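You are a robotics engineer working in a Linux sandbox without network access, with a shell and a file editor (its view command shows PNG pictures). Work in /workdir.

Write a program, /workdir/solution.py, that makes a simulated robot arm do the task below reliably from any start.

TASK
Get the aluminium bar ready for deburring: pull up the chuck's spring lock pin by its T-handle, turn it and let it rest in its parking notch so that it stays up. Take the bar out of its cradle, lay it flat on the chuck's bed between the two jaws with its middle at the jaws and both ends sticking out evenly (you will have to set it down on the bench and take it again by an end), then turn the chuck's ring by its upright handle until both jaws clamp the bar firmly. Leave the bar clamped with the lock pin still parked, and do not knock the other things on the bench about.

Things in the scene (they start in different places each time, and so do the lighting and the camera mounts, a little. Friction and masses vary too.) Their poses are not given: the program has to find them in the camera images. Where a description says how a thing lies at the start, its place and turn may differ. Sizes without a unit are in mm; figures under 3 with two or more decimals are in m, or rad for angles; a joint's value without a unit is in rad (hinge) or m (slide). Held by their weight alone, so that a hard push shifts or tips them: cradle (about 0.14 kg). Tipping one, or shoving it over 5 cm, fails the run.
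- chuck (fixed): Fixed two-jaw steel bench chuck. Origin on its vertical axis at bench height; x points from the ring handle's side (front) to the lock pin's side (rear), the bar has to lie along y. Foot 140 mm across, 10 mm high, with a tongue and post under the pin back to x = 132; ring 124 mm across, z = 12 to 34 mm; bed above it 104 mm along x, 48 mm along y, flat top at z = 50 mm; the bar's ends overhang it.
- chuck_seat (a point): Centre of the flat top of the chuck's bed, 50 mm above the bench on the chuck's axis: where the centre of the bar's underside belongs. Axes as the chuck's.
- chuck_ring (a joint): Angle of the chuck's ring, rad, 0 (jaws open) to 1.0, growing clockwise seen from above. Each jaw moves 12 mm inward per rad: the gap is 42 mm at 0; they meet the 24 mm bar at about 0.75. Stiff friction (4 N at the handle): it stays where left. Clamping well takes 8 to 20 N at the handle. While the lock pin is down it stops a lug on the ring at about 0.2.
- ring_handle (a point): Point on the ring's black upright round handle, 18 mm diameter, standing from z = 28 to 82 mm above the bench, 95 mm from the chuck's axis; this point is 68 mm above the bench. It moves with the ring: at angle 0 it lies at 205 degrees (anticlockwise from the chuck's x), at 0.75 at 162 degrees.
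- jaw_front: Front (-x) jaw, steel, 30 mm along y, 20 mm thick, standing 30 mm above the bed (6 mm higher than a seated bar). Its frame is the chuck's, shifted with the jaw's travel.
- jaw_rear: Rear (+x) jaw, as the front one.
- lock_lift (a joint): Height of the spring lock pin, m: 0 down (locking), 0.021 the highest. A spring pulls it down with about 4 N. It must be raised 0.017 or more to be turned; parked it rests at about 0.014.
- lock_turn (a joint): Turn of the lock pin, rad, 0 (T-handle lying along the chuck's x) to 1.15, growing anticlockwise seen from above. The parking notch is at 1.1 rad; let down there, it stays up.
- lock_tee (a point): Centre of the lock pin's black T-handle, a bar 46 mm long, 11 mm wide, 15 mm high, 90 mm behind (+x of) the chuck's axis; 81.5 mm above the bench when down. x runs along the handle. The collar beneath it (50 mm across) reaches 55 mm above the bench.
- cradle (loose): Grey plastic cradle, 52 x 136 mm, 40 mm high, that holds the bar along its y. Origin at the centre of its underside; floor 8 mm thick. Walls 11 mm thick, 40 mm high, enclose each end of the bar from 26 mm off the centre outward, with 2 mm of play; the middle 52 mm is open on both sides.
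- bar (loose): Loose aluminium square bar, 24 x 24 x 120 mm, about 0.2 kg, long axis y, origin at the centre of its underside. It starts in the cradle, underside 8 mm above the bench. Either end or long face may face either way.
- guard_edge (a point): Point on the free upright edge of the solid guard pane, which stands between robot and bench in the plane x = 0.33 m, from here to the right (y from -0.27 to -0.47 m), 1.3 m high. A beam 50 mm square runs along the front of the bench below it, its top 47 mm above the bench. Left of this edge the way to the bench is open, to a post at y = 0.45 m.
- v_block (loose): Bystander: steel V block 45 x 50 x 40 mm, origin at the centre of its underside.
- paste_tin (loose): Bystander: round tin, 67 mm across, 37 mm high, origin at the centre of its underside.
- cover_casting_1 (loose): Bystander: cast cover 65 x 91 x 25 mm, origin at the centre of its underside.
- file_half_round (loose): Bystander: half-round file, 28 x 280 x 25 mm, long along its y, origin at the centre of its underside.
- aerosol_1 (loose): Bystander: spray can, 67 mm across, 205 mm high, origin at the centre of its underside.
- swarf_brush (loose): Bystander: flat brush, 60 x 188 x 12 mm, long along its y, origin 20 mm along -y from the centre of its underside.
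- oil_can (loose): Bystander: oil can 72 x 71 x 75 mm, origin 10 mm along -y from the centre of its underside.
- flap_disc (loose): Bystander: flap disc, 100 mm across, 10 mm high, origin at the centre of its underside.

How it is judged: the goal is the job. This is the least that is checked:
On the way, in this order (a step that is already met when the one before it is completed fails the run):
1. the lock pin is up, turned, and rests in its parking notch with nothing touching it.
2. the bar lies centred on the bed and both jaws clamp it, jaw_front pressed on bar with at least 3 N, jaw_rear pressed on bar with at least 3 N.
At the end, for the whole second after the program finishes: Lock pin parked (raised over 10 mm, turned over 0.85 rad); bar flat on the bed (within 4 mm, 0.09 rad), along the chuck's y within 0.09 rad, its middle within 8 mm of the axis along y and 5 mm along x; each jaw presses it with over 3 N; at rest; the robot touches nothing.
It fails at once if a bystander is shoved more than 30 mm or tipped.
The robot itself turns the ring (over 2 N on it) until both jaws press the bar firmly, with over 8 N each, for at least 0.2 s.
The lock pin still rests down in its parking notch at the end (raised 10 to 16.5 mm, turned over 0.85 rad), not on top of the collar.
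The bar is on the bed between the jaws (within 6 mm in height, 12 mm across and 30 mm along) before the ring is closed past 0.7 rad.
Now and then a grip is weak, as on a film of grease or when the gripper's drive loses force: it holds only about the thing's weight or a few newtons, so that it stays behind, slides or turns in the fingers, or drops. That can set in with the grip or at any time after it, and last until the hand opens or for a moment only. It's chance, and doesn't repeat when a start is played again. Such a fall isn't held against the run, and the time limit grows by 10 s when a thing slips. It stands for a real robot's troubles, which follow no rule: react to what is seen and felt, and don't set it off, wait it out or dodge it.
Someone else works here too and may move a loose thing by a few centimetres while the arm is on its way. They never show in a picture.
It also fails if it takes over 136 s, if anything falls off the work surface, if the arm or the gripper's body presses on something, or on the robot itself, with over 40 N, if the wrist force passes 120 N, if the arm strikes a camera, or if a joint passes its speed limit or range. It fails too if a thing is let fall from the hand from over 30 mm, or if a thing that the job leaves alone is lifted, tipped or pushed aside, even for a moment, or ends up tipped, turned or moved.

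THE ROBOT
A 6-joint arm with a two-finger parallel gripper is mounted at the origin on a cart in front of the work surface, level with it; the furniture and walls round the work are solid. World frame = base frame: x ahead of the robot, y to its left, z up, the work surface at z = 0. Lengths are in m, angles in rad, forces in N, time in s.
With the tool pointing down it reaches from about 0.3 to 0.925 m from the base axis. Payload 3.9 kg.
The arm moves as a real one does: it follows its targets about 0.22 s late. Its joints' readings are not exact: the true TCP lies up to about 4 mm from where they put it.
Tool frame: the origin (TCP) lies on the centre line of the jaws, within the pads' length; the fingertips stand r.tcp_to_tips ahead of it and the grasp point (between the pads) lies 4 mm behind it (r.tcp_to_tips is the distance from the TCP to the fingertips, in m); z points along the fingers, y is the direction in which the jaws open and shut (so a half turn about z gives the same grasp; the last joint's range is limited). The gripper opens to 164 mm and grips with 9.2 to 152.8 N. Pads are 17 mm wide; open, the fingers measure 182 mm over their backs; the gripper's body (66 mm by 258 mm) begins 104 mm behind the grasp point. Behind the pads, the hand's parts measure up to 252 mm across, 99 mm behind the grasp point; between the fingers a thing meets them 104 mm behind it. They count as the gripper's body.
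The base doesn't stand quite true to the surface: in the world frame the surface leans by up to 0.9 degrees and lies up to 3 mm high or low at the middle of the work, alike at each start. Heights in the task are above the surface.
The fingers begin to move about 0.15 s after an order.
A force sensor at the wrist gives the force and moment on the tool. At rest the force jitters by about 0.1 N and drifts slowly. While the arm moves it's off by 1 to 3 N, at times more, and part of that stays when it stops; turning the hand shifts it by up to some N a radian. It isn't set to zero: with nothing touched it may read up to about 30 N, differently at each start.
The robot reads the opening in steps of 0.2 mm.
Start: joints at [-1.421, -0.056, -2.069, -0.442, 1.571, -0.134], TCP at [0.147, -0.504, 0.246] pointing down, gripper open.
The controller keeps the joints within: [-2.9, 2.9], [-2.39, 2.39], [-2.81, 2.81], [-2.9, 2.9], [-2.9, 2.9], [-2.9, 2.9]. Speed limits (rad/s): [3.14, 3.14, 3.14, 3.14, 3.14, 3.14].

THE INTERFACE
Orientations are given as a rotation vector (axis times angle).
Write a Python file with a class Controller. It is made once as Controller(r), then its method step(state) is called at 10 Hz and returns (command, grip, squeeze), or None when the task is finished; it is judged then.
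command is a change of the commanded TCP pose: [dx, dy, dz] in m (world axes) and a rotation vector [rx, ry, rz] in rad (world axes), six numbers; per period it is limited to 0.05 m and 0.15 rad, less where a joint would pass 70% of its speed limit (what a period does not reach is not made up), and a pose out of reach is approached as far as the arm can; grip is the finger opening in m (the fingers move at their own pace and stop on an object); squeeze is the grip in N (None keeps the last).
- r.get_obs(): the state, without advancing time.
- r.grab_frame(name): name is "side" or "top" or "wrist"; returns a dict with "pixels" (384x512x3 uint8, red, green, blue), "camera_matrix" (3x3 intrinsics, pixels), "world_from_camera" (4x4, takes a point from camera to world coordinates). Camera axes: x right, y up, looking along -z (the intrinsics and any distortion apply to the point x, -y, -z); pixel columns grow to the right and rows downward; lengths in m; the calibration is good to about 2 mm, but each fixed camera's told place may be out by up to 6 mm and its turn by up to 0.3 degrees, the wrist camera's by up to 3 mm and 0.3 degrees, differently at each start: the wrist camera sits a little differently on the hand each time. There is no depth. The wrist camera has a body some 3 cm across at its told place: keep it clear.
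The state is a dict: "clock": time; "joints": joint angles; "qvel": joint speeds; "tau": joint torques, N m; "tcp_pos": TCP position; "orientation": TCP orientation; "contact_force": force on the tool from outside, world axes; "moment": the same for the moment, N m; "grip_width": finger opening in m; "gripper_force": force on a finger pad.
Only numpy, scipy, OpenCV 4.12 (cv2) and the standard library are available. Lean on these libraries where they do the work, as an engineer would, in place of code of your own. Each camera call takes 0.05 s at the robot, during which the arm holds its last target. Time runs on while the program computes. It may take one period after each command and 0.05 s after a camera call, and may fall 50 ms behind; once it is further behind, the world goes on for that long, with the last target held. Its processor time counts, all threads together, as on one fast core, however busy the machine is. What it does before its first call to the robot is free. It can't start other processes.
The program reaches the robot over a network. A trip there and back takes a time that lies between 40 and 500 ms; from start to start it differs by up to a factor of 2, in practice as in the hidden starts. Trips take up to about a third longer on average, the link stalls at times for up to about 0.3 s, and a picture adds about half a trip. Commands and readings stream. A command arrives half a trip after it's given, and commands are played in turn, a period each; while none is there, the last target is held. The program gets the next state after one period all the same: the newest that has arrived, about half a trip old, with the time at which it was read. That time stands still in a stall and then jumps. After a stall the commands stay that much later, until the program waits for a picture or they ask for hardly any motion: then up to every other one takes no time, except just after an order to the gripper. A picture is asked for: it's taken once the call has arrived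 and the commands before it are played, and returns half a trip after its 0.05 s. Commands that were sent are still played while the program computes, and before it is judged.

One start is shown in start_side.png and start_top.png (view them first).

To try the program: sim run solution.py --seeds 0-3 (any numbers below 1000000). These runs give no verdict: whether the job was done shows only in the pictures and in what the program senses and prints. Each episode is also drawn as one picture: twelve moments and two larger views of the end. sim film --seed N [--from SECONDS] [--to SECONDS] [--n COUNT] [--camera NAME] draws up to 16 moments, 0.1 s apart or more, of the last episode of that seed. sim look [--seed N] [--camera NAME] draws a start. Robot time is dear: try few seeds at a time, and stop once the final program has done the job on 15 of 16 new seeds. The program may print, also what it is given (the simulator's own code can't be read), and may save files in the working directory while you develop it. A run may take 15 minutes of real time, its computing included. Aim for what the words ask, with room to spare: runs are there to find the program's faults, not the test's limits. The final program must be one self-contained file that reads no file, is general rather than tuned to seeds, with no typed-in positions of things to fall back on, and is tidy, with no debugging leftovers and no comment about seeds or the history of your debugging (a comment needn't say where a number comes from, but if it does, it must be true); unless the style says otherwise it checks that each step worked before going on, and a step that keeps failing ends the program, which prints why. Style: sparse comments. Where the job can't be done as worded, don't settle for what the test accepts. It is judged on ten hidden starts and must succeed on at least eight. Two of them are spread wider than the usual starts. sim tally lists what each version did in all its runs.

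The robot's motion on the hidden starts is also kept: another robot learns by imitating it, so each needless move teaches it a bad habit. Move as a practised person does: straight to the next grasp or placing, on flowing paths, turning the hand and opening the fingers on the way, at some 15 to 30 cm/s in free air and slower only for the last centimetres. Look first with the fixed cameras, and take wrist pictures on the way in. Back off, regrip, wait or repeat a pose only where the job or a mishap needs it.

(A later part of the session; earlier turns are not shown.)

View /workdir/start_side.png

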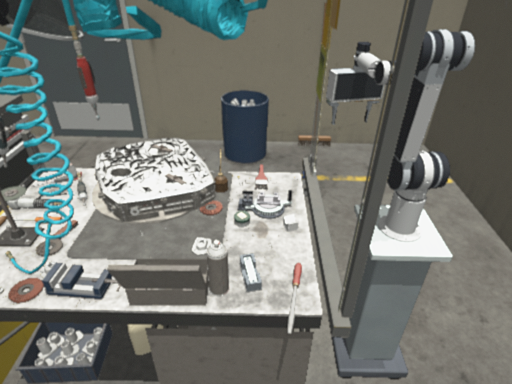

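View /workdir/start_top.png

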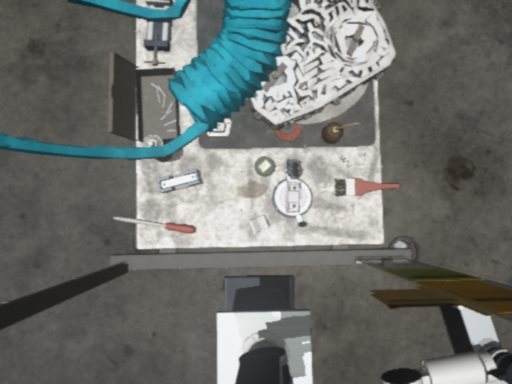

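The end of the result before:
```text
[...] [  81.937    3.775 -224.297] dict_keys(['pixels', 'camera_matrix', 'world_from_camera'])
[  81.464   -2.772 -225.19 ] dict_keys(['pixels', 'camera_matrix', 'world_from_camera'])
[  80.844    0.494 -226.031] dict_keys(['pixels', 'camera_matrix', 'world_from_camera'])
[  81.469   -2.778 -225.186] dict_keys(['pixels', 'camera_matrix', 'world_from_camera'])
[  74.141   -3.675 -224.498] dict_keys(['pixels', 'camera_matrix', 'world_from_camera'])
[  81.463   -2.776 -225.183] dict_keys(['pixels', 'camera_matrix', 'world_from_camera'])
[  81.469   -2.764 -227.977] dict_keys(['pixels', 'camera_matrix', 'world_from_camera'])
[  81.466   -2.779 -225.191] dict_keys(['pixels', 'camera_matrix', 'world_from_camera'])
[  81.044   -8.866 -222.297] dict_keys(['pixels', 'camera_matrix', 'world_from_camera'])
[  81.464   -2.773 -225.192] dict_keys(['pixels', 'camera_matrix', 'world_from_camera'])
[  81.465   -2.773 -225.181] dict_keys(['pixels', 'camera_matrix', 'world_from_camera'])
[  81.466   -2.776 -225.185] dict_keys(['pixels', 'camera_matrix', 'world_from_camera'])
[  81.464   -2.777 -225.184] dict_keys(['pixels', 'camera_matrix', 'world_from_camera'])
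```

```bash
cd /workdir; mkdir -p look; for s in $(seq 100 219); do p=$(sim look --seed $s --camera top | cut -d' ' -f2); mv $p look/top_$s.png; done; ls look | wc -l
cat > v3.py <<'E'
import cv2,pickle,numpy as np
L,P=pickle.load(open('d/p2.pkl','rb'))
def proj(f,P):
    T=f['world_from_camera'];c=(np.array(P,float)-T[:3,3])@T[:3,:3]*[1,-1,-1]
    u=c@f['camera_matrix'].T;return u[...,:2]/u[...,2:]
def rect(f,c,yaw,z,hx=.14,hy=.08,s=.00033):
    X,Y=np.meshgrid(np.arange(-hx,hx,s),np.arange(hy,-hy,-s))
    W=np.stack([c[0]+X*np.cos(yaw)-Y*np.sin(yaw),c[1]+X*np.sin(yaw)+Y*np.cos(yaw),X*0+z],-1)
    u=proj(f,W).astype('f4');im=cv2.remap(f['pixels'][:,:,::-1],u[...,0],u[...,1],cv2.INTER_CUBIC);im=np.uint8(255*(im/255.)**.6)
    for k in range(-13,14):
        for j in range(-7,8): cv2.circle(im,(round((hx+k*.01)/s),round((hy-j*.01)/s)),2 if k%5 or j%5 else 4,(0,0,255),-1)
    return im
cv2.imwrite('a.png',cv2.vconcat([cv2.hconcat([rect(P[i][1],(.540,-.118),-.28,z) for z in (.034,.08)]) for i in (3,5,9,11)]))
E
python3 v3.py
```

View /workdir/a.png

```text
120
```

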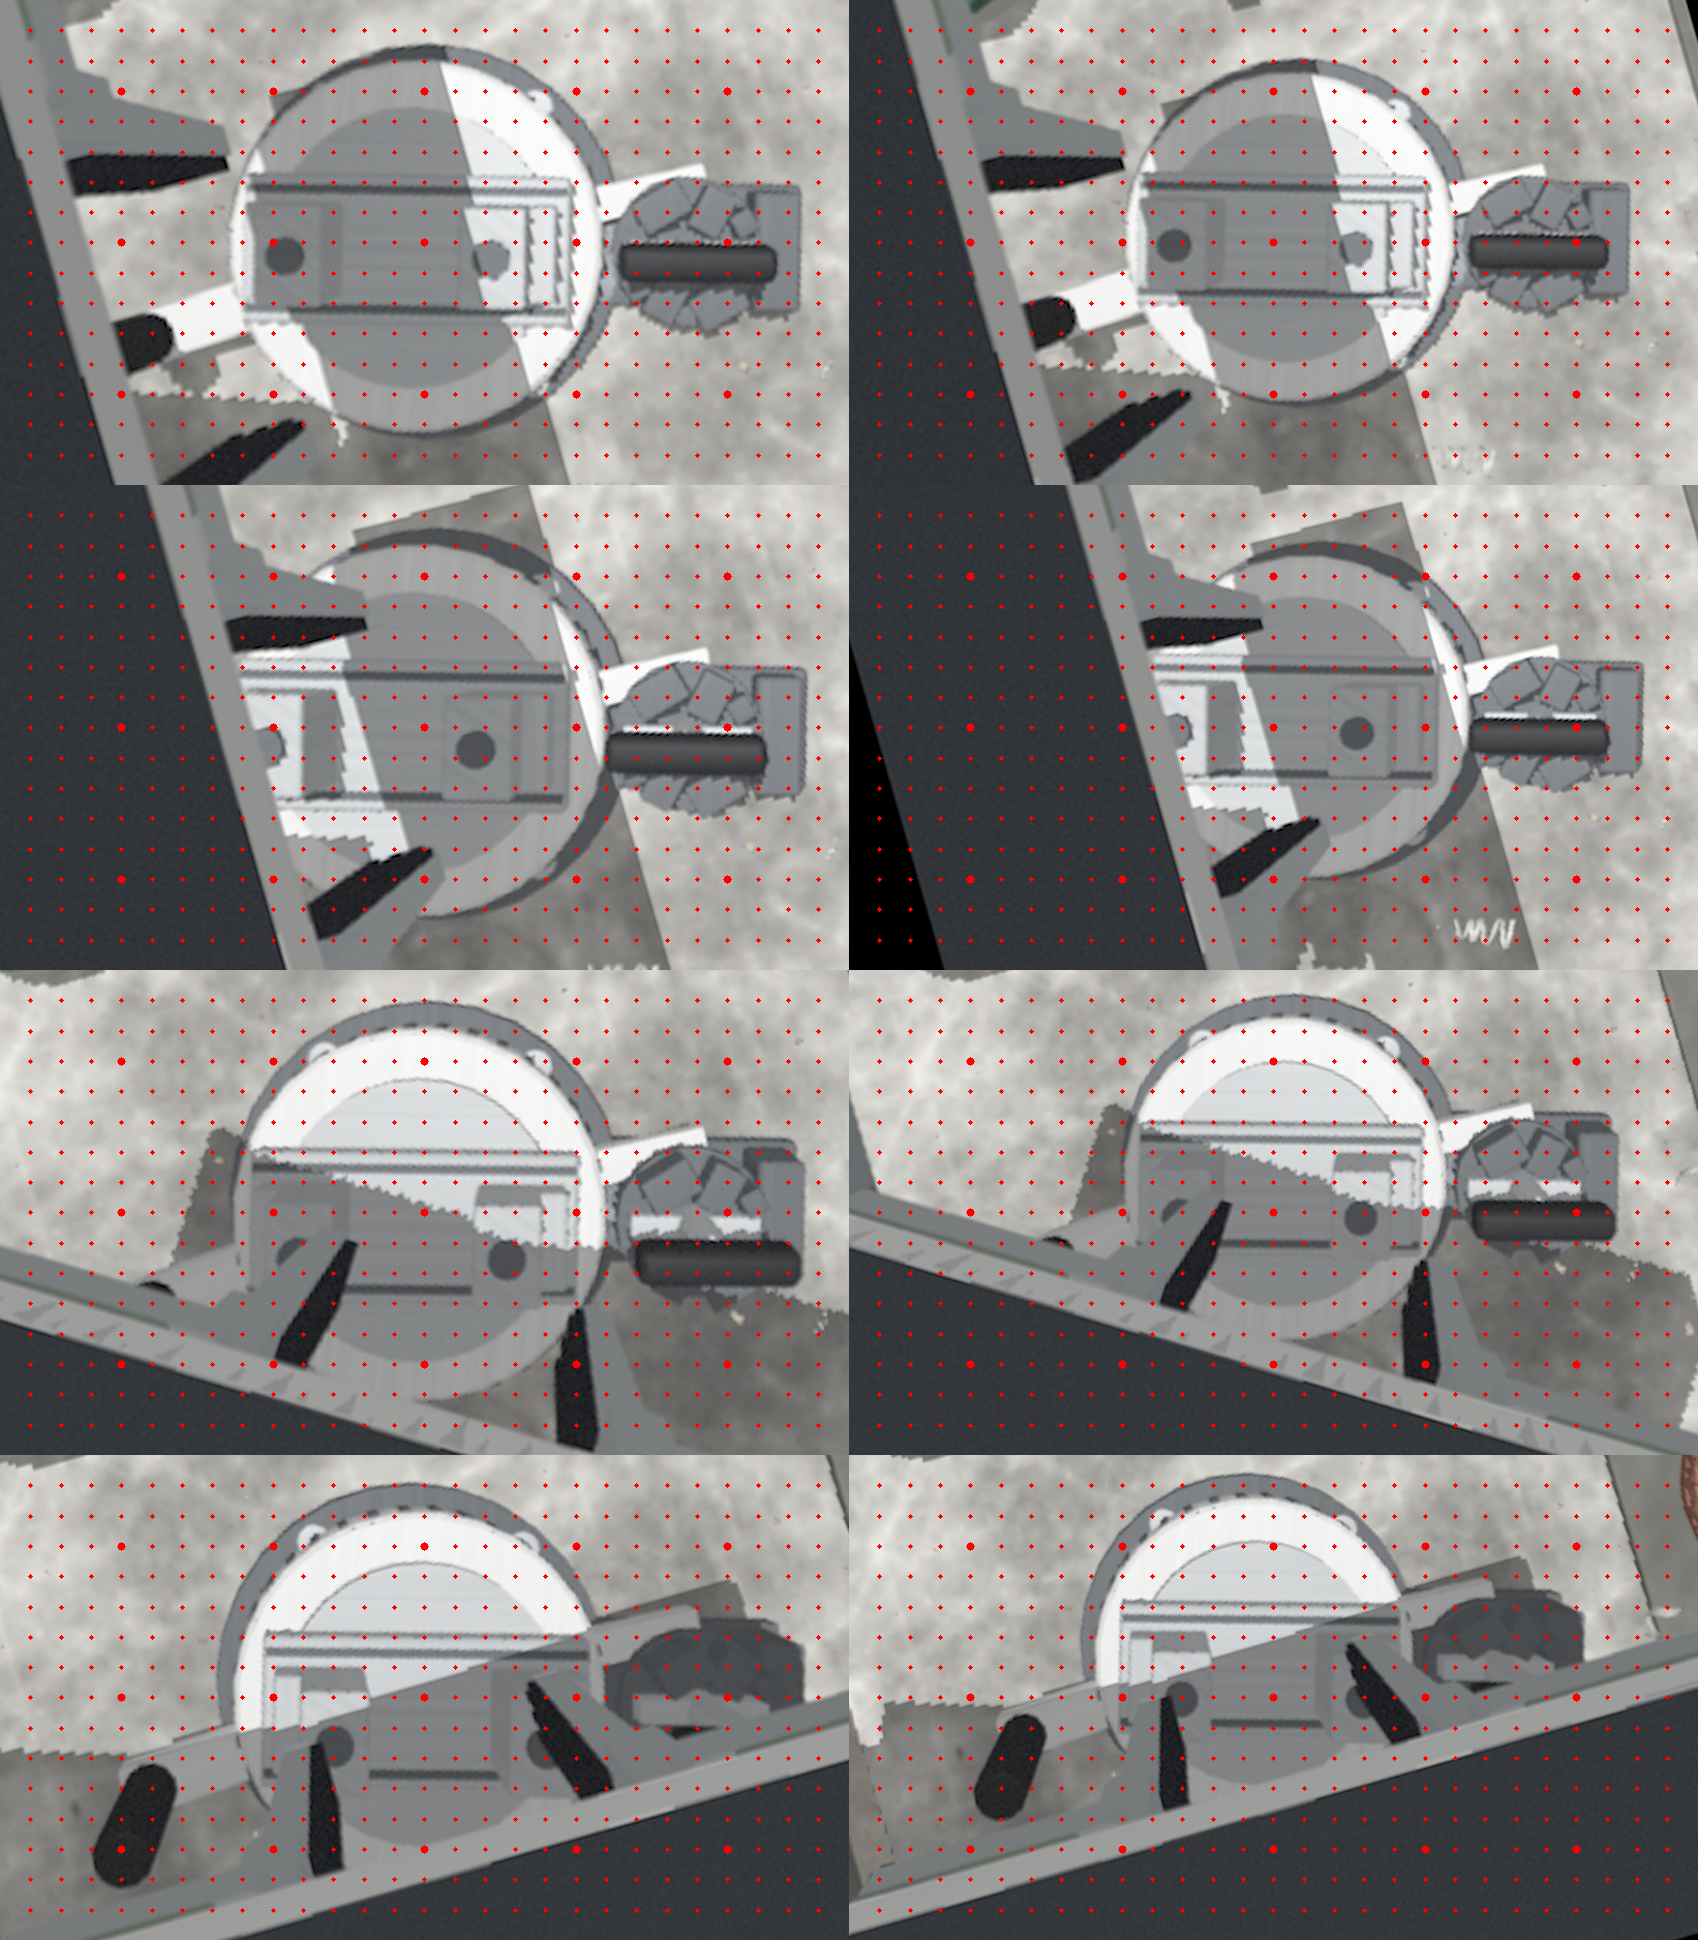

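```bash
cd /workdir; cat > v4.py <<'E'
import cv2,pickle,numpy as np,glob
from scipy.spatial.transform import Rotation as R
L,P=pickle.load(open('d/p2.pkl','rb'))
def rect(f,o,x,s=.0002):
    Rt=R.from_rotvec(o['orientation']).as_matrix()
    Y,Z=np.meshgrid(np.arange(-.13,.13,s),np.arange(-.07,.02,s))
    W=np.stack([Y*0+x,Y,Z],-1)@Rt.T+o['tcp_pos']
    T=f['world_from_camera'];c=(W-T[:3,3])@T[:3,:3]*[1,-1,-1];u=c@f['camera_matrix'].T;u=(u[...,:2]/u[...,2:]).astype('f4')
    im=cv2.remap(f['pixels'][:,:,::-1],u[...,0],u[...,1],cv2.INTER_CUBIC);im=np.uint8(255*(im/255.)**.6)
    for k in range(-13,14):
        for j in range(-7,3): cv2.circle(im,(round((.13+k*.01)/s),round((.07+j*.01)/s)),2 if k%5 or j%5 else 4,(0,0,255),-1)
    return im
o,F=pickle.load(open(sorted(glob.glob('d/start*'))[1],'rb'))
cv2.imwrite('a.png',cv2.vconcat([rect(P[i][1],P[i][2],.0085) for i in (1,3,19)]+[rect(F['wrist'],o,.0085)]))
E
python3 v4.py
```

View /workdir/a.png

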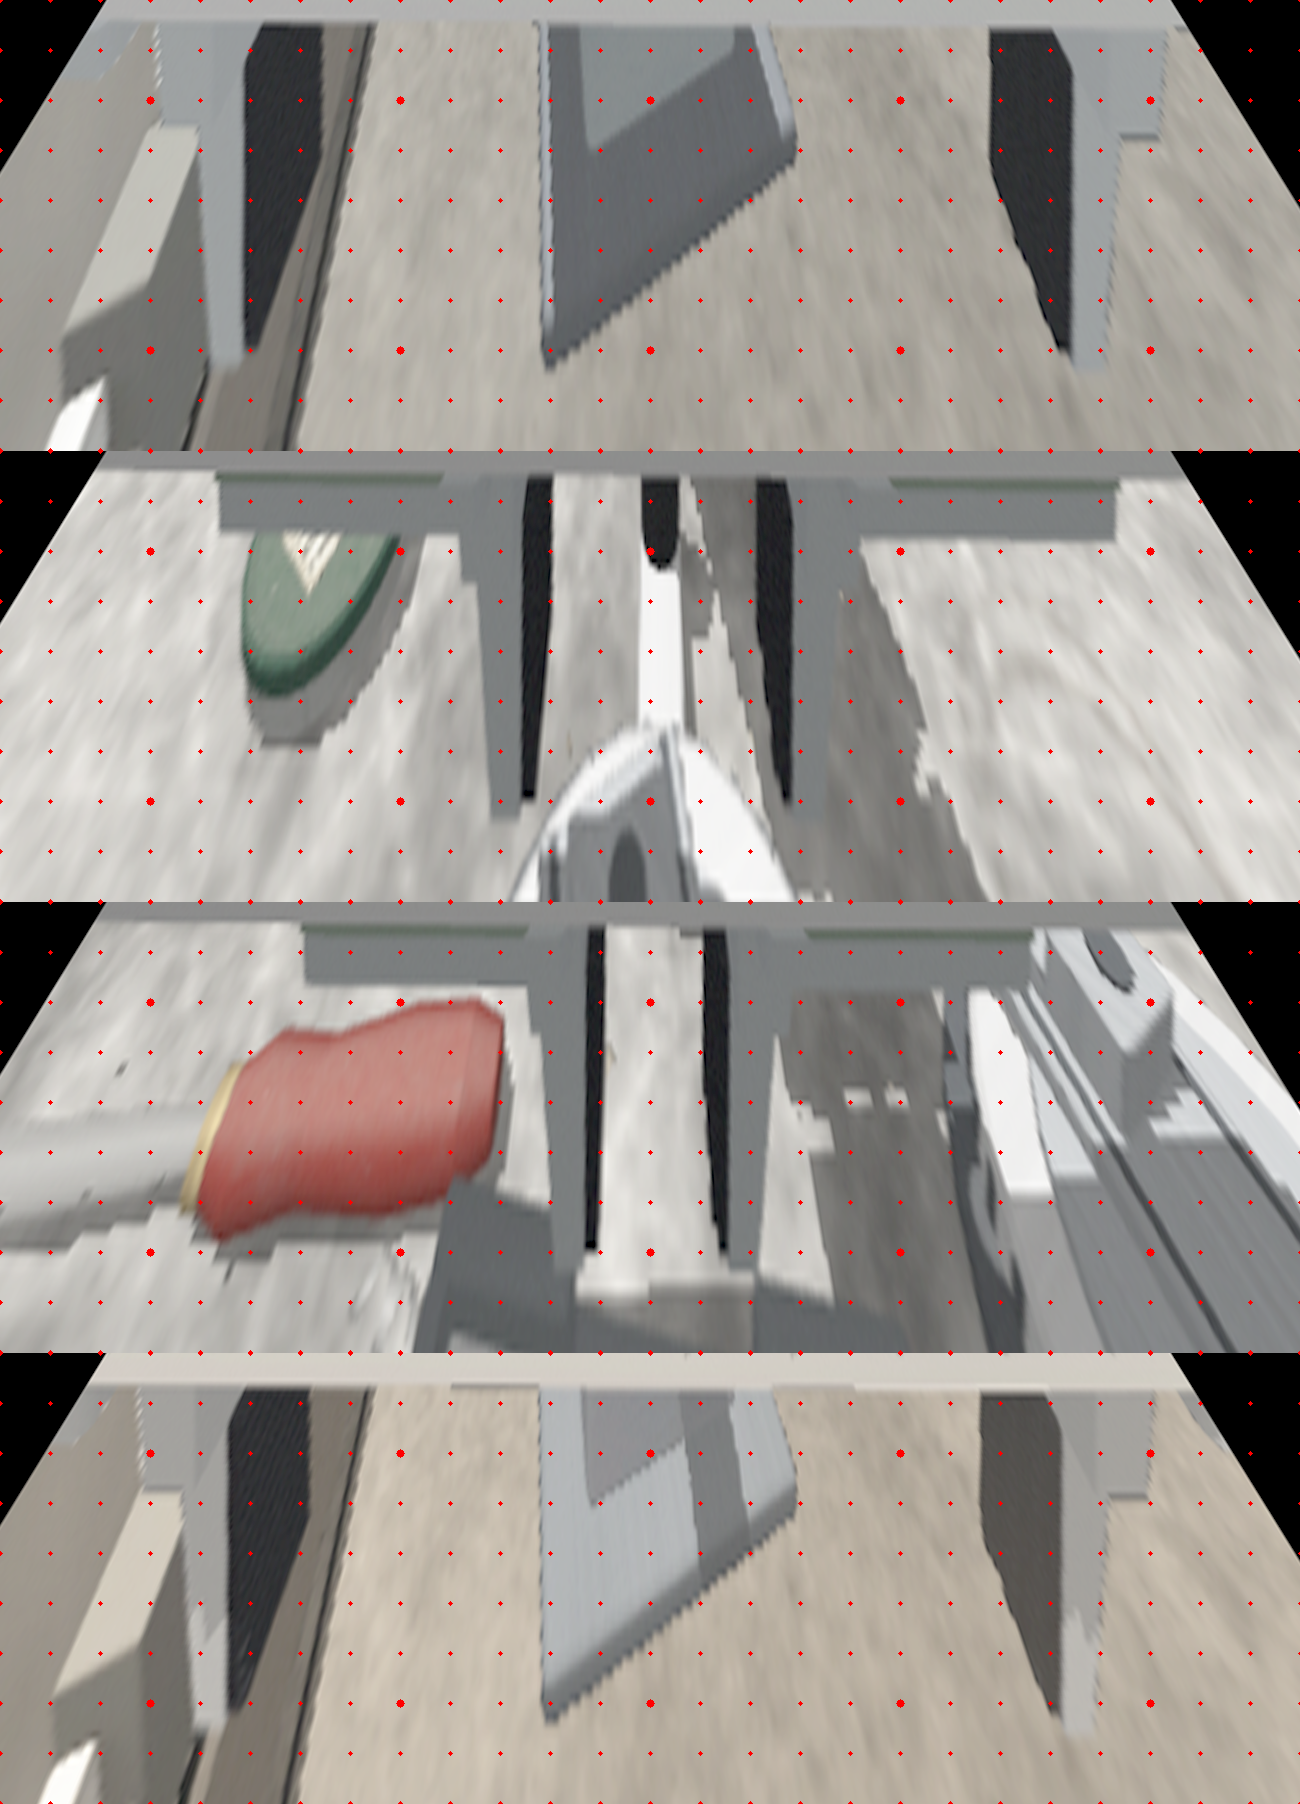

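```bash
cd /workdir; cat > vis.py <<'E'
import cv2
import numpy as np
from scipy.ndimage import map_coordinates
from scipy.optimize import least_squares
from scipy.spatial.transform import Rotation

cv2.setNumThreads(1)
MM = 1e-3


def pose(xyz, yaw=0.0, pitch=0.0, roll=0.0):
    cy, sy, cp, sp, cr, sr = (f(a) for a in (yaw, pitch, roll) for f in (np.cos, np.sin))
    return np.array([[cy * cp, cy * sp * sr - sy * cr, cy * sp * cr + sy * sr, xyz[0]],
                     [sy * cp, sy * sp * sr + cy * cr, sy * sp * cr - cy * sr, xyz[1]],
                     [-sp, cp * sr, cp * cr, xyz[2]],
                     [0, 0, 0, 1]])


def apply(frame, points):
    return np.asarray(points) @ frame[:3, :3].T + frame[:3, 3]


def unit(angle):
    return np.array([np.cos(angle), np.sin(angle), 0.0])


def wrap(angle, period=2 * np.pi):
    return (angle + period / 2) % period - period / 2


# An edge model is an (n, 2, 3) array of short strokes. Seen from the camera,
# the brighter side lies to the left of each stroke.

def polyline(corners, step=4.0):
    strokes = []
    corners = np.array(corners, float)
    for a, b in zip(corners[:-1], corners[1:]):
        length = np.linalg.norm(b - a)
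        n = max(1, round(length / step))
        mid = a + (np.arange(n)[:, None] + 0.5) / n * (b - a)
        strokes.append(np.stack([mid, mid + 0.1 * (b - a) / length], 1))
    return np.concatenate(strokes) * MM


def circle(x, y, z, radius, n, bright=True):
    a = np.linspace(0, 2 * np.pi, n, endpoint=False)[:, None] + [0, 0.01 if bright else -0.01]
    return np.stack([x + radius * np.cos(a), y + radius * np.sin(a), z + 0 * a], -1) * MM


def rectangle(hx, hy, z, bright=True, step=4.0):
    corners = [(hx, hy, z), (-hx, hy, z), (-hx, -hy, z), (hx, -hy, z), (hx, hy, z)]
    return polyline(corners if bright else corners[::-1], step)


class View:
    """One calibrated picture."""

    def __init__(self, frame):
        self.rgb = frame["pixels"]
        self.gray = cv2.cvtColor(self.rgb, cv2.COLOR_RGB2GRAY).astype(np.float32)
        self.K = frame["camera_matrix"]
        self.camera = frame["world_from_camera"]
        self.clear = np.ones(self.gray.shape, np.uint8)

    def project(self, points):
        local = (np.asarray(points) - self.camera[:3, 3]) @ self.camera[:3, :3] * (1, -1, -1)
        return (local @ self.K[:2].T) / local[..., 2:]

    def hide(self, points):
        hull = cv2.convexHull(np.round(self.project(points)).astype(np.int32))
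        cv2.fillConvexPoly(self.clear, hull, 0)

    def rectify(self, image, corner, shape, z, cell):
        """Resample onto a level plane: columns along x, rows along y."""
        quad = np.float32([(0, 0), (100, 0), (100, 100), (0, 100)])
        pixels = self.project(np.c_[corner + quad * cell, np.full(4, z)])
        warp = cv2.getPerspectiveTransform(quad, pixels.astype(np.float32))
        return cv2.warpPerspective(image, warp, tuple(shape), flags=cv2.INTER_LINEAR | cv2.WARP_INVERSE_MAP)

    def outline(self, frame, cloud):
        """Strokes round the silhouette of a dark convex body, in the body's frame."""
        pixels = self.project(apply(frame, cloud)).astype(np.float32)
        hull = cv2.convexHull(pixels, clockwise=False, returnPoints=False).ravel()
        loop = np.r_[hull, hull[0]]
        along = np.r_[0, np.cumsum(np.linalg.norm(np.diff(pixels[loop], axis=0), axis=1))]
        at = np.arange(0, along[-1] - 0.2, 2.5)[:, None] + [0, 0.1]
        return np.stack([np.interp(at, along, c) for c in cloud[loop].T], -1)

    def edges(self, strokes, reach):
        """Per stroke: the edge found across it, its normal, its contrast, and whether it is in sight."""
        ends = self.project(strokes)
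        along = ends[:, 1] - ends[:, 0]
        along /= np.linalg.norm(along, axis=1, keepdims=True) + 1e-12
        normal = along[:, ::-1] * (1, -1)
        steps = np.arange(-reach - 1.5, reach + 1.6, 0.5)
        line = ends[:, :1] + steps[:, None] * normal[:, None]
        profile = np.mean([map_coordinates(self.gray, (line + k * along[:, None]).T[::-1], order=1).T
                           for k in (-1, 0, 1)], 0)
        seen = map_coordinates(self.clear, line.T[::-1], order=0).all(0)
        rise = profile[:, 4:] - profile[:, :-4]
        contrast = rise / (profile[:, 4:] + profile[:, :-4] + 20)
        steps = steps[2:-2]
        peak = (rise[:, 1:-1] >= rise[:, :-2]) & (rise[:, 1:-1] > rise[:, 2:])
        merit = peak * np.minimum(contrast[:, 1:-1], 0.2) * (1 - 0.6 * (steps[1:-1] / reach) ** 2)
        row, best = np.arange(len(line)), merit.argmax(1) + 1
        a, b, c = (rise[row, best + k] for k in (-1, 0, 1))
        shift = steps[best] + np.clip(0.25 * (c - a) / np.maximum(2 * b - a - c, 1e-6), -0.25, 0.25)
        strength = np.where(seen & (merit.max(1) > 0), contrast[row, best], 0)
        return ends[:, 0] + shift[:, None] * normal, normal, strength, seen

    def search(self, strokes, centre, half, yaws, cell):
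        """Best (x, y, z, yaw) of a level model near centre, and its score from 0 to 1."""
        z = centre[2] + strokes[:, 0, 2].mean()
        eye = self.camera[:3, 3]
        size = int(np.linalg.norm(strokes[..., :2], axis=-1).max() * 1.15 / cell) + 3
        span = np.int32(np.broadcast_to(half, 2) / cell)
        grid = (centre[:2] - (span + size) * cell, (2 * (span + size) + 1).tolist(), z, cell)
        flat = cv2.GaussianBlur(np.log(self.rectify(self.gray, *grid) + 10), (0, 0), 0.8)
        slope = np.dstack([cv2.Sobel(flat, -1, 1, 0), cv2.Sobel(flat, -1, 0, 1)]) / 8
        slope /= np.sqrt((slope ** 2).sum(2, keepdims=True) + 0.05 ** 2)
        slope *= cv2.erode(self.rectify(self.clear, *grid), np.ones((3, 3)))[..., None]
        best = (-1.0, None)
        for yaw in yaws:
            rays = apply(pose(centre, yaw), strokes) - eye
            ends = (eye + rays * (z - eye[2]) / rays[..., 2:] - centre)[..., :2] / cell + size
            along = ends[:, 1] - ends[:, 0]
            normal = along[:, ::-1] * (-1, 1) / np.linalg.norm(along, axis=1, keepdims=True)
            template = np.zeros((2 * size + 1, 2 * size + 1, 2), np.float32)
            column, row = np.clip(np.round(ends[:, 0]).astype(int), 0, 2 * size).T
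            np.add.at(template, (row, column), normal / len(normal))
            _, score, _, at = cv2.minMaxLoc(cv2.matchTemplate(slope, template, cv2.TM_CCORR))
            if score > best[0]:
                best = (score, np.r_[centre[:2] + (at - span) * cell, centre[2], yaw])
        return best[1], best[0]

    def fit(self, frames, parts, start, spread, reaches=(5, 3, 2, 2)):
        """Fit parameters to edges. frames(params) places each part: strokes, or a dark body's points.

        Returns the parameters and, per part, the share of its visible edge that was found.
        """
        params = np.array(start, float)
        for reach in reaches:
            placed = frames(params)
            models = [p if p.ndim == 3 else self.outline(f, p) for f, p in zip(placed, parts)]
            found, normal, strength, seen = self.edges(
                np.concatenate([apply(f, m) for f, m in zip(placed, models)]), reach)
            weight = np.clip((strength - 0.015) / 0.08, 0, 1)

            def gaps(scaled):
                points = [apply(f, m[:, 0]) for f, m in zip(frames(start + scaled * spread), models)]
                return ((self.project(np.concatenate(points)) - found) * normal).sum(1)

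            def residuals(scaled):
                gap = gaps(scaled)
                return np.r_[weight * gap / (1 + (gap / (0.25 * reach)) ** 2) ** 0.4, scaled]

            scaled = least_squares(residuals, (params - start) / spread, method="lm", ftol=1e-3).x
            params = start + scaled * spread
        good = (np.abs(gaps(scaled)) < 1.0) & (weight > 0.15)
        cuts = np.cumsum([len(m) for m in models])[:-1]
        return params, [g.sum() / max(s.sum(), 0.3 * len(s))
                        for g, s in zip(np.split(good, cuts), np.split(seen, cuts))]
E
cat > ba.py <<'E'
from vis import *
import pickle,time
np.set_printoptions(precision=2,suppress=True,linewidth=200)
def draw(v,S,k=3):
    im=cv2.resize(np.uint8(255*(v.rgb[:,:,::-1]/255.)**.7*(.6+.4*v.clear[...,None])),None,fx=k,fy=k,interpolation=cv2.INTER_CUBIC)
    for u in v.project(S[:,0]): cv2.circle(im,tuple(np.int32((u+.5)*k-.5+.5).tolist()),1,(0,0,255),-1)
    return im
def tee(hl,hw,hh):
    a=np.linspace(0,2*np.pi,24,endpoint=False);e=lambda c:np.sign(c)*abs(c)**.7
    return np.concatenate([np.c_[x+0*a,k*hw*e(np.cos(a)),k*hh*e(np.sin(a))] for x,k in ((-hl,.65),(-hl+2,1),(hl-2,1),(hl,.65))])*MM
def hide(v,tool,w):
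    v.clear[276:]=0
    for s in (-1,1):
        v.hide(apply(tool,np.array([(x,s*(w/2+y),z) for x in (-10,10) for y,z in ((-1,9),(9,9),(-1,-100),(18,-100))])*MM))
        v.hide(apply(tool,np.array([(x,s*(w/2+y),z) for x in (-10,22) for y in (0,62) for z in (-94,-100)])*MM))
if __name__=='__main__':
  L,P=pickle.load(open('d/p2.pkl','rb'))
  def tool(o):
    T=np.eye(4);T[:3,:3]=Rotation.from_rotvec(o['orientation']).as_matrix();T[:3,3]=o['tcp_pos'];return T
  mount=np.linalg.inv(tool(P[1][2]))@P[1][1]['world_from_camera']
  V=[]
  for i in range(2,18):
    v=View(P[i][1]);v.tool=v.camera@np.linalg.inv(mount);hide(v,v.tool,50);V.append(v)
  names='x y z yaw pitch roll ring mx my mz mr mp mroll R rin zin s0 s1 dx dr tl tw th hr bx by bz byaw bdy bdr bw bl zr'.split()
  x0=np.array([538,-120,0,-280,0,0,130,0,0,0,0,0,0,61,46.5,34,18.5,21.3,31,5.5,23,5.5,7.5,9,557,55,8,120,48,4.5,12,60,34.])
  sp=np.array([99,99,99,99,15,15,200,3,3,.1,5,5,5,2,2,2,2,2,.01,2,2,2,.5,1,99,99,99,99,3,3,3,3,2.])
  def model(x,v,idx=None):
    d=dict(zip(names,x));C=pose(x[:3]*MM,*x[3:6]*MM);ring=d['ring']*MM;j=d['dx']-12*ring
    B=pose(x[24:27]*MM,x[27]*MM,0,0)
    S=[circle(0,0,d['zr'],d['R'],100),circle(0,0,d['zin'],d['rin'],60,False)[np.abs(np.sin(np.arange(60)*np.pi/30))>.7]]
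    for s in (-1,1):
        S+=[polyline([(-46*s,s*d['s1'],50),(46*s,s*d['s1'],50)]),polyline([(46*s,s*d['s0'],50),(-46*s,s*d['s0'],50)]),circle(s*j,0,80,d['dr'],16,False)]
    S=[apply(C,s) for s in S]
    Tf=C@pose((.09,0,.0815));Hf=C@pose(.095*unit(np.radians(205)-ring))
    if idx is None: idx=(v.outline(Tf,tee(23,5.5,7.5)),v.outline(Hf,np.concatenate([circle(0,0,z,r,24)[:,0] for z,r in((28,9),(80,9),(82,7))])))
    S+=[apply(Tf,idx[0]*[d['tl']/23,d['tw']/5.5,d['th']/7.5]),apply(Hf,idx[1]*[d['hr']/9,d['hr']/9,1])]
    S+=[apply(B,rectangle(12,60,24)*[d['bw']/12,d['bl']/60,1])]+[apply(B,circle(0,s*d['bdy'],24,d['bdr'],16,False)) for s in (-1,1)]
    v.camera=v.tool@pose(x[7:10]*MM+mount[:3,3],*x[10:13]*MM)@pose(-mount[:3,3])@mount
    return np.concatenate(S),idx
  x=x0.copy()
  p,sc=V[11].search(np.concatenate([rectangle(12,60,24)]+[circle(0,s*48,24,4.5,16,False) for s in (-1,1)]),np.array([.55,.05,.008]),.05,np.arange(-.5,.5,.04),.0015);print(p*1000,sc)
  x[24:28]=x0[24:28]=p*1000
  for reach in (6,5,4,3,2,2,2):
    M=[model(x,v) for v in V];E=[v.edges(m[0],reach) for v,m in zip(V,M)]
    def res(x):
        r=[]
        for v,m,e in zip(V,M,E):
            S=model(x,v,m[1])[0]; r.append(((v.project(S[:,0])-e[0])*e[1]).sum(1)*np.clip((e[2]-.015)/.08,0,1))
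        return np.concatenate(r+[(x-x0)/sp*.5])
    s=least_squares(res,x,loss='cauchy',f_scale=.2*reach,max_nfev=8);x=s.x;print(reach,s.cost,np.median(abs(s.fun[s.fun!=0])))
  print({n:round(float(a),2) for n,a in zip(names,x)})
  cv2.imwrite('a.png',cv2.vconcat([cv2.hconcat([draw(V[i],model(x,V[i])[0])[:850,250:1200] for i in r]) for r in ((1,7),(9,11))]))
  pickle.dump((x,mount),open('d/ba.pkl','wb'))
E
python3 ba.py
```

View /workdir/a.png

```text
[553.   51.5   8.  140. ] 0.9367744326591492
6 835.9770177102635 0.3756400843161822
5 426.87606304532187 0.24212918131803057
4 249.47826820294037 0.18836405035109458
3 191.67010766206653 0.17686171111233107
2 129.31118981062622 0.16621735912182536
2 129.72469393401715 0.16421184291058158
2 129.74799891493234 0.16472301206015152
{'x': 537.65, 'y': -117.36, 'z': 0.05, 'yaw': -296.55, 'pitch': 3.01, 'roll': 4.41, 'ring': 84.23, 'mx': -2.57, 'my': -0.81, 'mz': 0.0, 'mr': 3.05, 'mp': 9.23, 'mroll': -0.88, 'R': 61.51, 'rin': 46.26, 'zin': 37.14, 's0': 17.45, 's1': 20.4, 'dx': 30.85, 'dr': 5.64, 'tl': 22.48, 'tw': 5.54, 'th': 9.86, 'hr': 8.65, 'bx': 552.18, 'by': 53.24, 'bz': 8.6, 'byaw': 124.92, 'bdy': 49.76, 'bdr': 4.25, 'bw': 11.74, 'bl': 59.41, 'zr': 30.85}
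```

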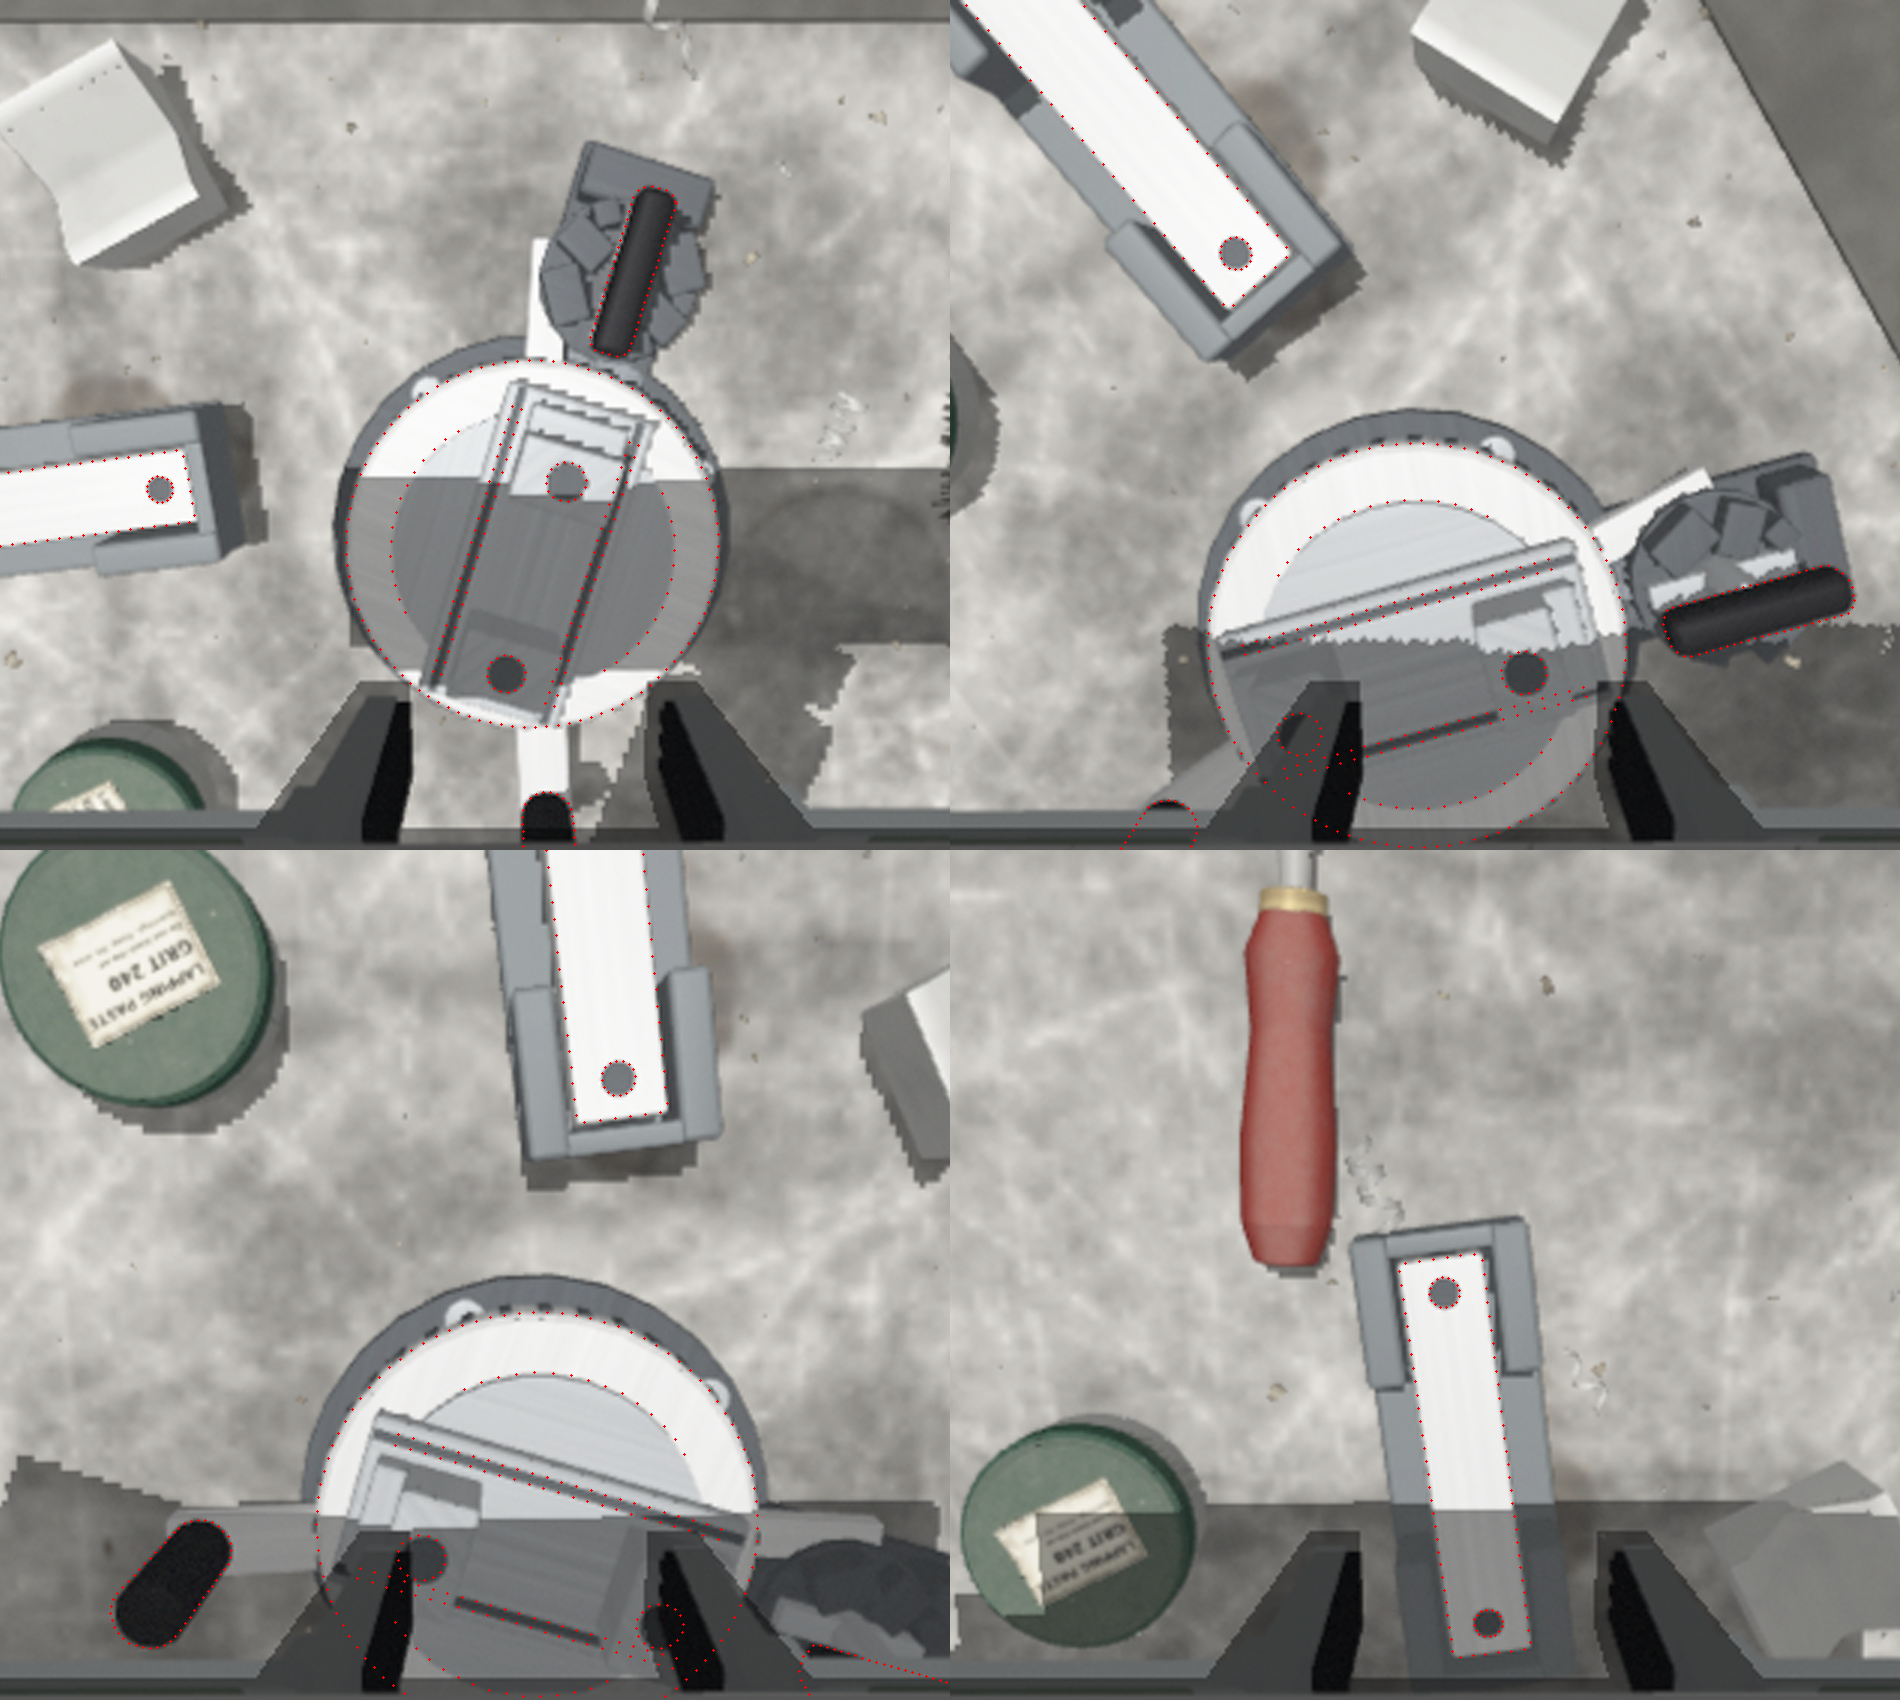

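```bash
cd /workdir; cat > mklook.py <<'E'
from vis import *
import pickle,glob
o,F=pickle.load(open(sorted(glob.glob('d/start*'))[0],'rb'));ref=View(F['top'])
m=np.zeros((384,512),'u1');m[70:255,140:400]=1
sift=cv2.SIFT_create(contrastThreshold=.02);k0,d0=sift.detectAndCompute(np.uint8(ref.gray),m)
def back(v,u,z=0):
    d=np.c_[u,np.ones(len(u))]@np.linalg.inv(v.K).T*[1,-1,-1]@v.camera[:3,:3].T;e=v.camera[:3,3];return e+d*(z-e[2])/d[:,2:]
out={}
for f in sorted(glob.glob('look/top_*')):
    im=cv2.imread(f)[:,:,::-1].copy();k,d=sift.detectAndCompute(cv2.cvtColor(im,cv2.COLOR_RGB2GRAY),None)
    M=[a for a,b in cv2.BFMatcher().knnMatch(d0,d,2) if a.distance<.8*b.distance]
    a=np.array([k0[x.queryIdx].pt for x in M]);b=np.array([k[x.trainIdx].pt for x in M])
    H,i=cv2.estimateAffinePartial2D(a,b,ransacReprojThreshold=2);i=i.ravel()>0
    W=back(ref,a[i]);v=View(F['top'])
    def res(x):
        v.camera=ref.camera@pose(x[:3],*x[3:]);return np.r_[(v.project(W)-b[i]).ravel(),x*100]
    res(least_squares(res,np.zeros(6)).x)
    out[int(f[-7:-4])]=dict(pixels=im,camera_matrix=ref.K,world_from_camera=v.camera)
pickle.dump(out,open('d/look.pkl','wb'))
E
python3 mklook.py
cat > t1.py <<'E'
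from vis import *
import pickle,time
D=pickle.load(open('d/look.pkl','rb'))
BAR=np.concatenate([rectangle(12,60,24)]+[circle(0,s*50,24,4.3,10,False) for s in (-1,1)])
CR=np.concatenate([BAR+[0,0,.008],rectangle(26,68,30,False,8)])
CH=np.concatenate([circle(0,0,32,61,60),circle(0,0,10,70,40,False),polyline([(68,-22,55),(68,-22.1,55)]),polyline([(70,22,50),(131,22,50),(131,-22,50),(70,-22,50)]),circle(-89,-33,70,9,12,False)])
CAN=circle(0,0,170,33,30)
R=[];ims=[]
for s,f in D.items():
    v=View(f);t=time.time()
    c,sc=v.search(CH,np.array([.55,0,0]),(.2,.38),np.arange(-.9,.91,.1),.003)
    t1=time.time()
    v.hide(apply(pose(c[:3],c[3]),circle(0,0,30,66,16)[:,0]))
    b,sb=v.search(CR,np.array([.55,0,0]),(.22,.42),np.arange(0,np.pi,.08),.003)
    R.append([s,*c,sc,*b,sb,t1-t,time.time()-t1])
    im=v.rgb[:,:,::-1].copy()
    for m,p in((CH,c),(CR,b)):
        for u in np.int32(v.project(apply(pose(p[:3],p[3]),m[:,0]))+.5): im[u[1],u[0]]=(0,0,255)
    ims.append(cv2.resize(v.rectify(im,np.array([.36,-.44]),(130,300),0,.003).transpose(1,0,2)[::-1,::-1],None,fx=1.05,fy=1.05))
R=np.array(R);np.set_printoptions(precision=3,suppress=True,linewidth=200);print(np.percentile(R,[0,5,50,95,100],axis=0));np.save('d/R.npy',R)
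o=np.argsort(np.minimum(R[:,5]/np.median(R[:,5]),R[:,10]/np.median(R[:,10])))[:60]
cv2.imwrite('a.png',cv2.vconcat([cv2.hconcat([ims[j] for j in o[i:i+6]]) for i in range(0,60,6)]))
E
python3 t1.py
```

View /workdir/a.png

```text
[[100.      0.481  -0.195   0.     -0.4     0.536   0.427  -0.264   0.      0.      0.476   0.139   0.255]
 [105.95    0.49   -0.183   0.     -0.3     0.634   0.454  -0.189   0.      0.08    0.549   0.143   0.262]
 [159.5     0.518  -0.105   0.     -0.      0.707   0.538   0.118   0.      2.4     0.669   0.152   0.279]
 [213.05    0.559   0.249   0.      0.3     0.781   0.634   0.273   0.      2.964   0.779   0.174   0.315]
 [219.      0.571   0.27    0.      0.4     0.81    0.655   0.3     0.      3.12    0.824   0.192   0.363]]
```

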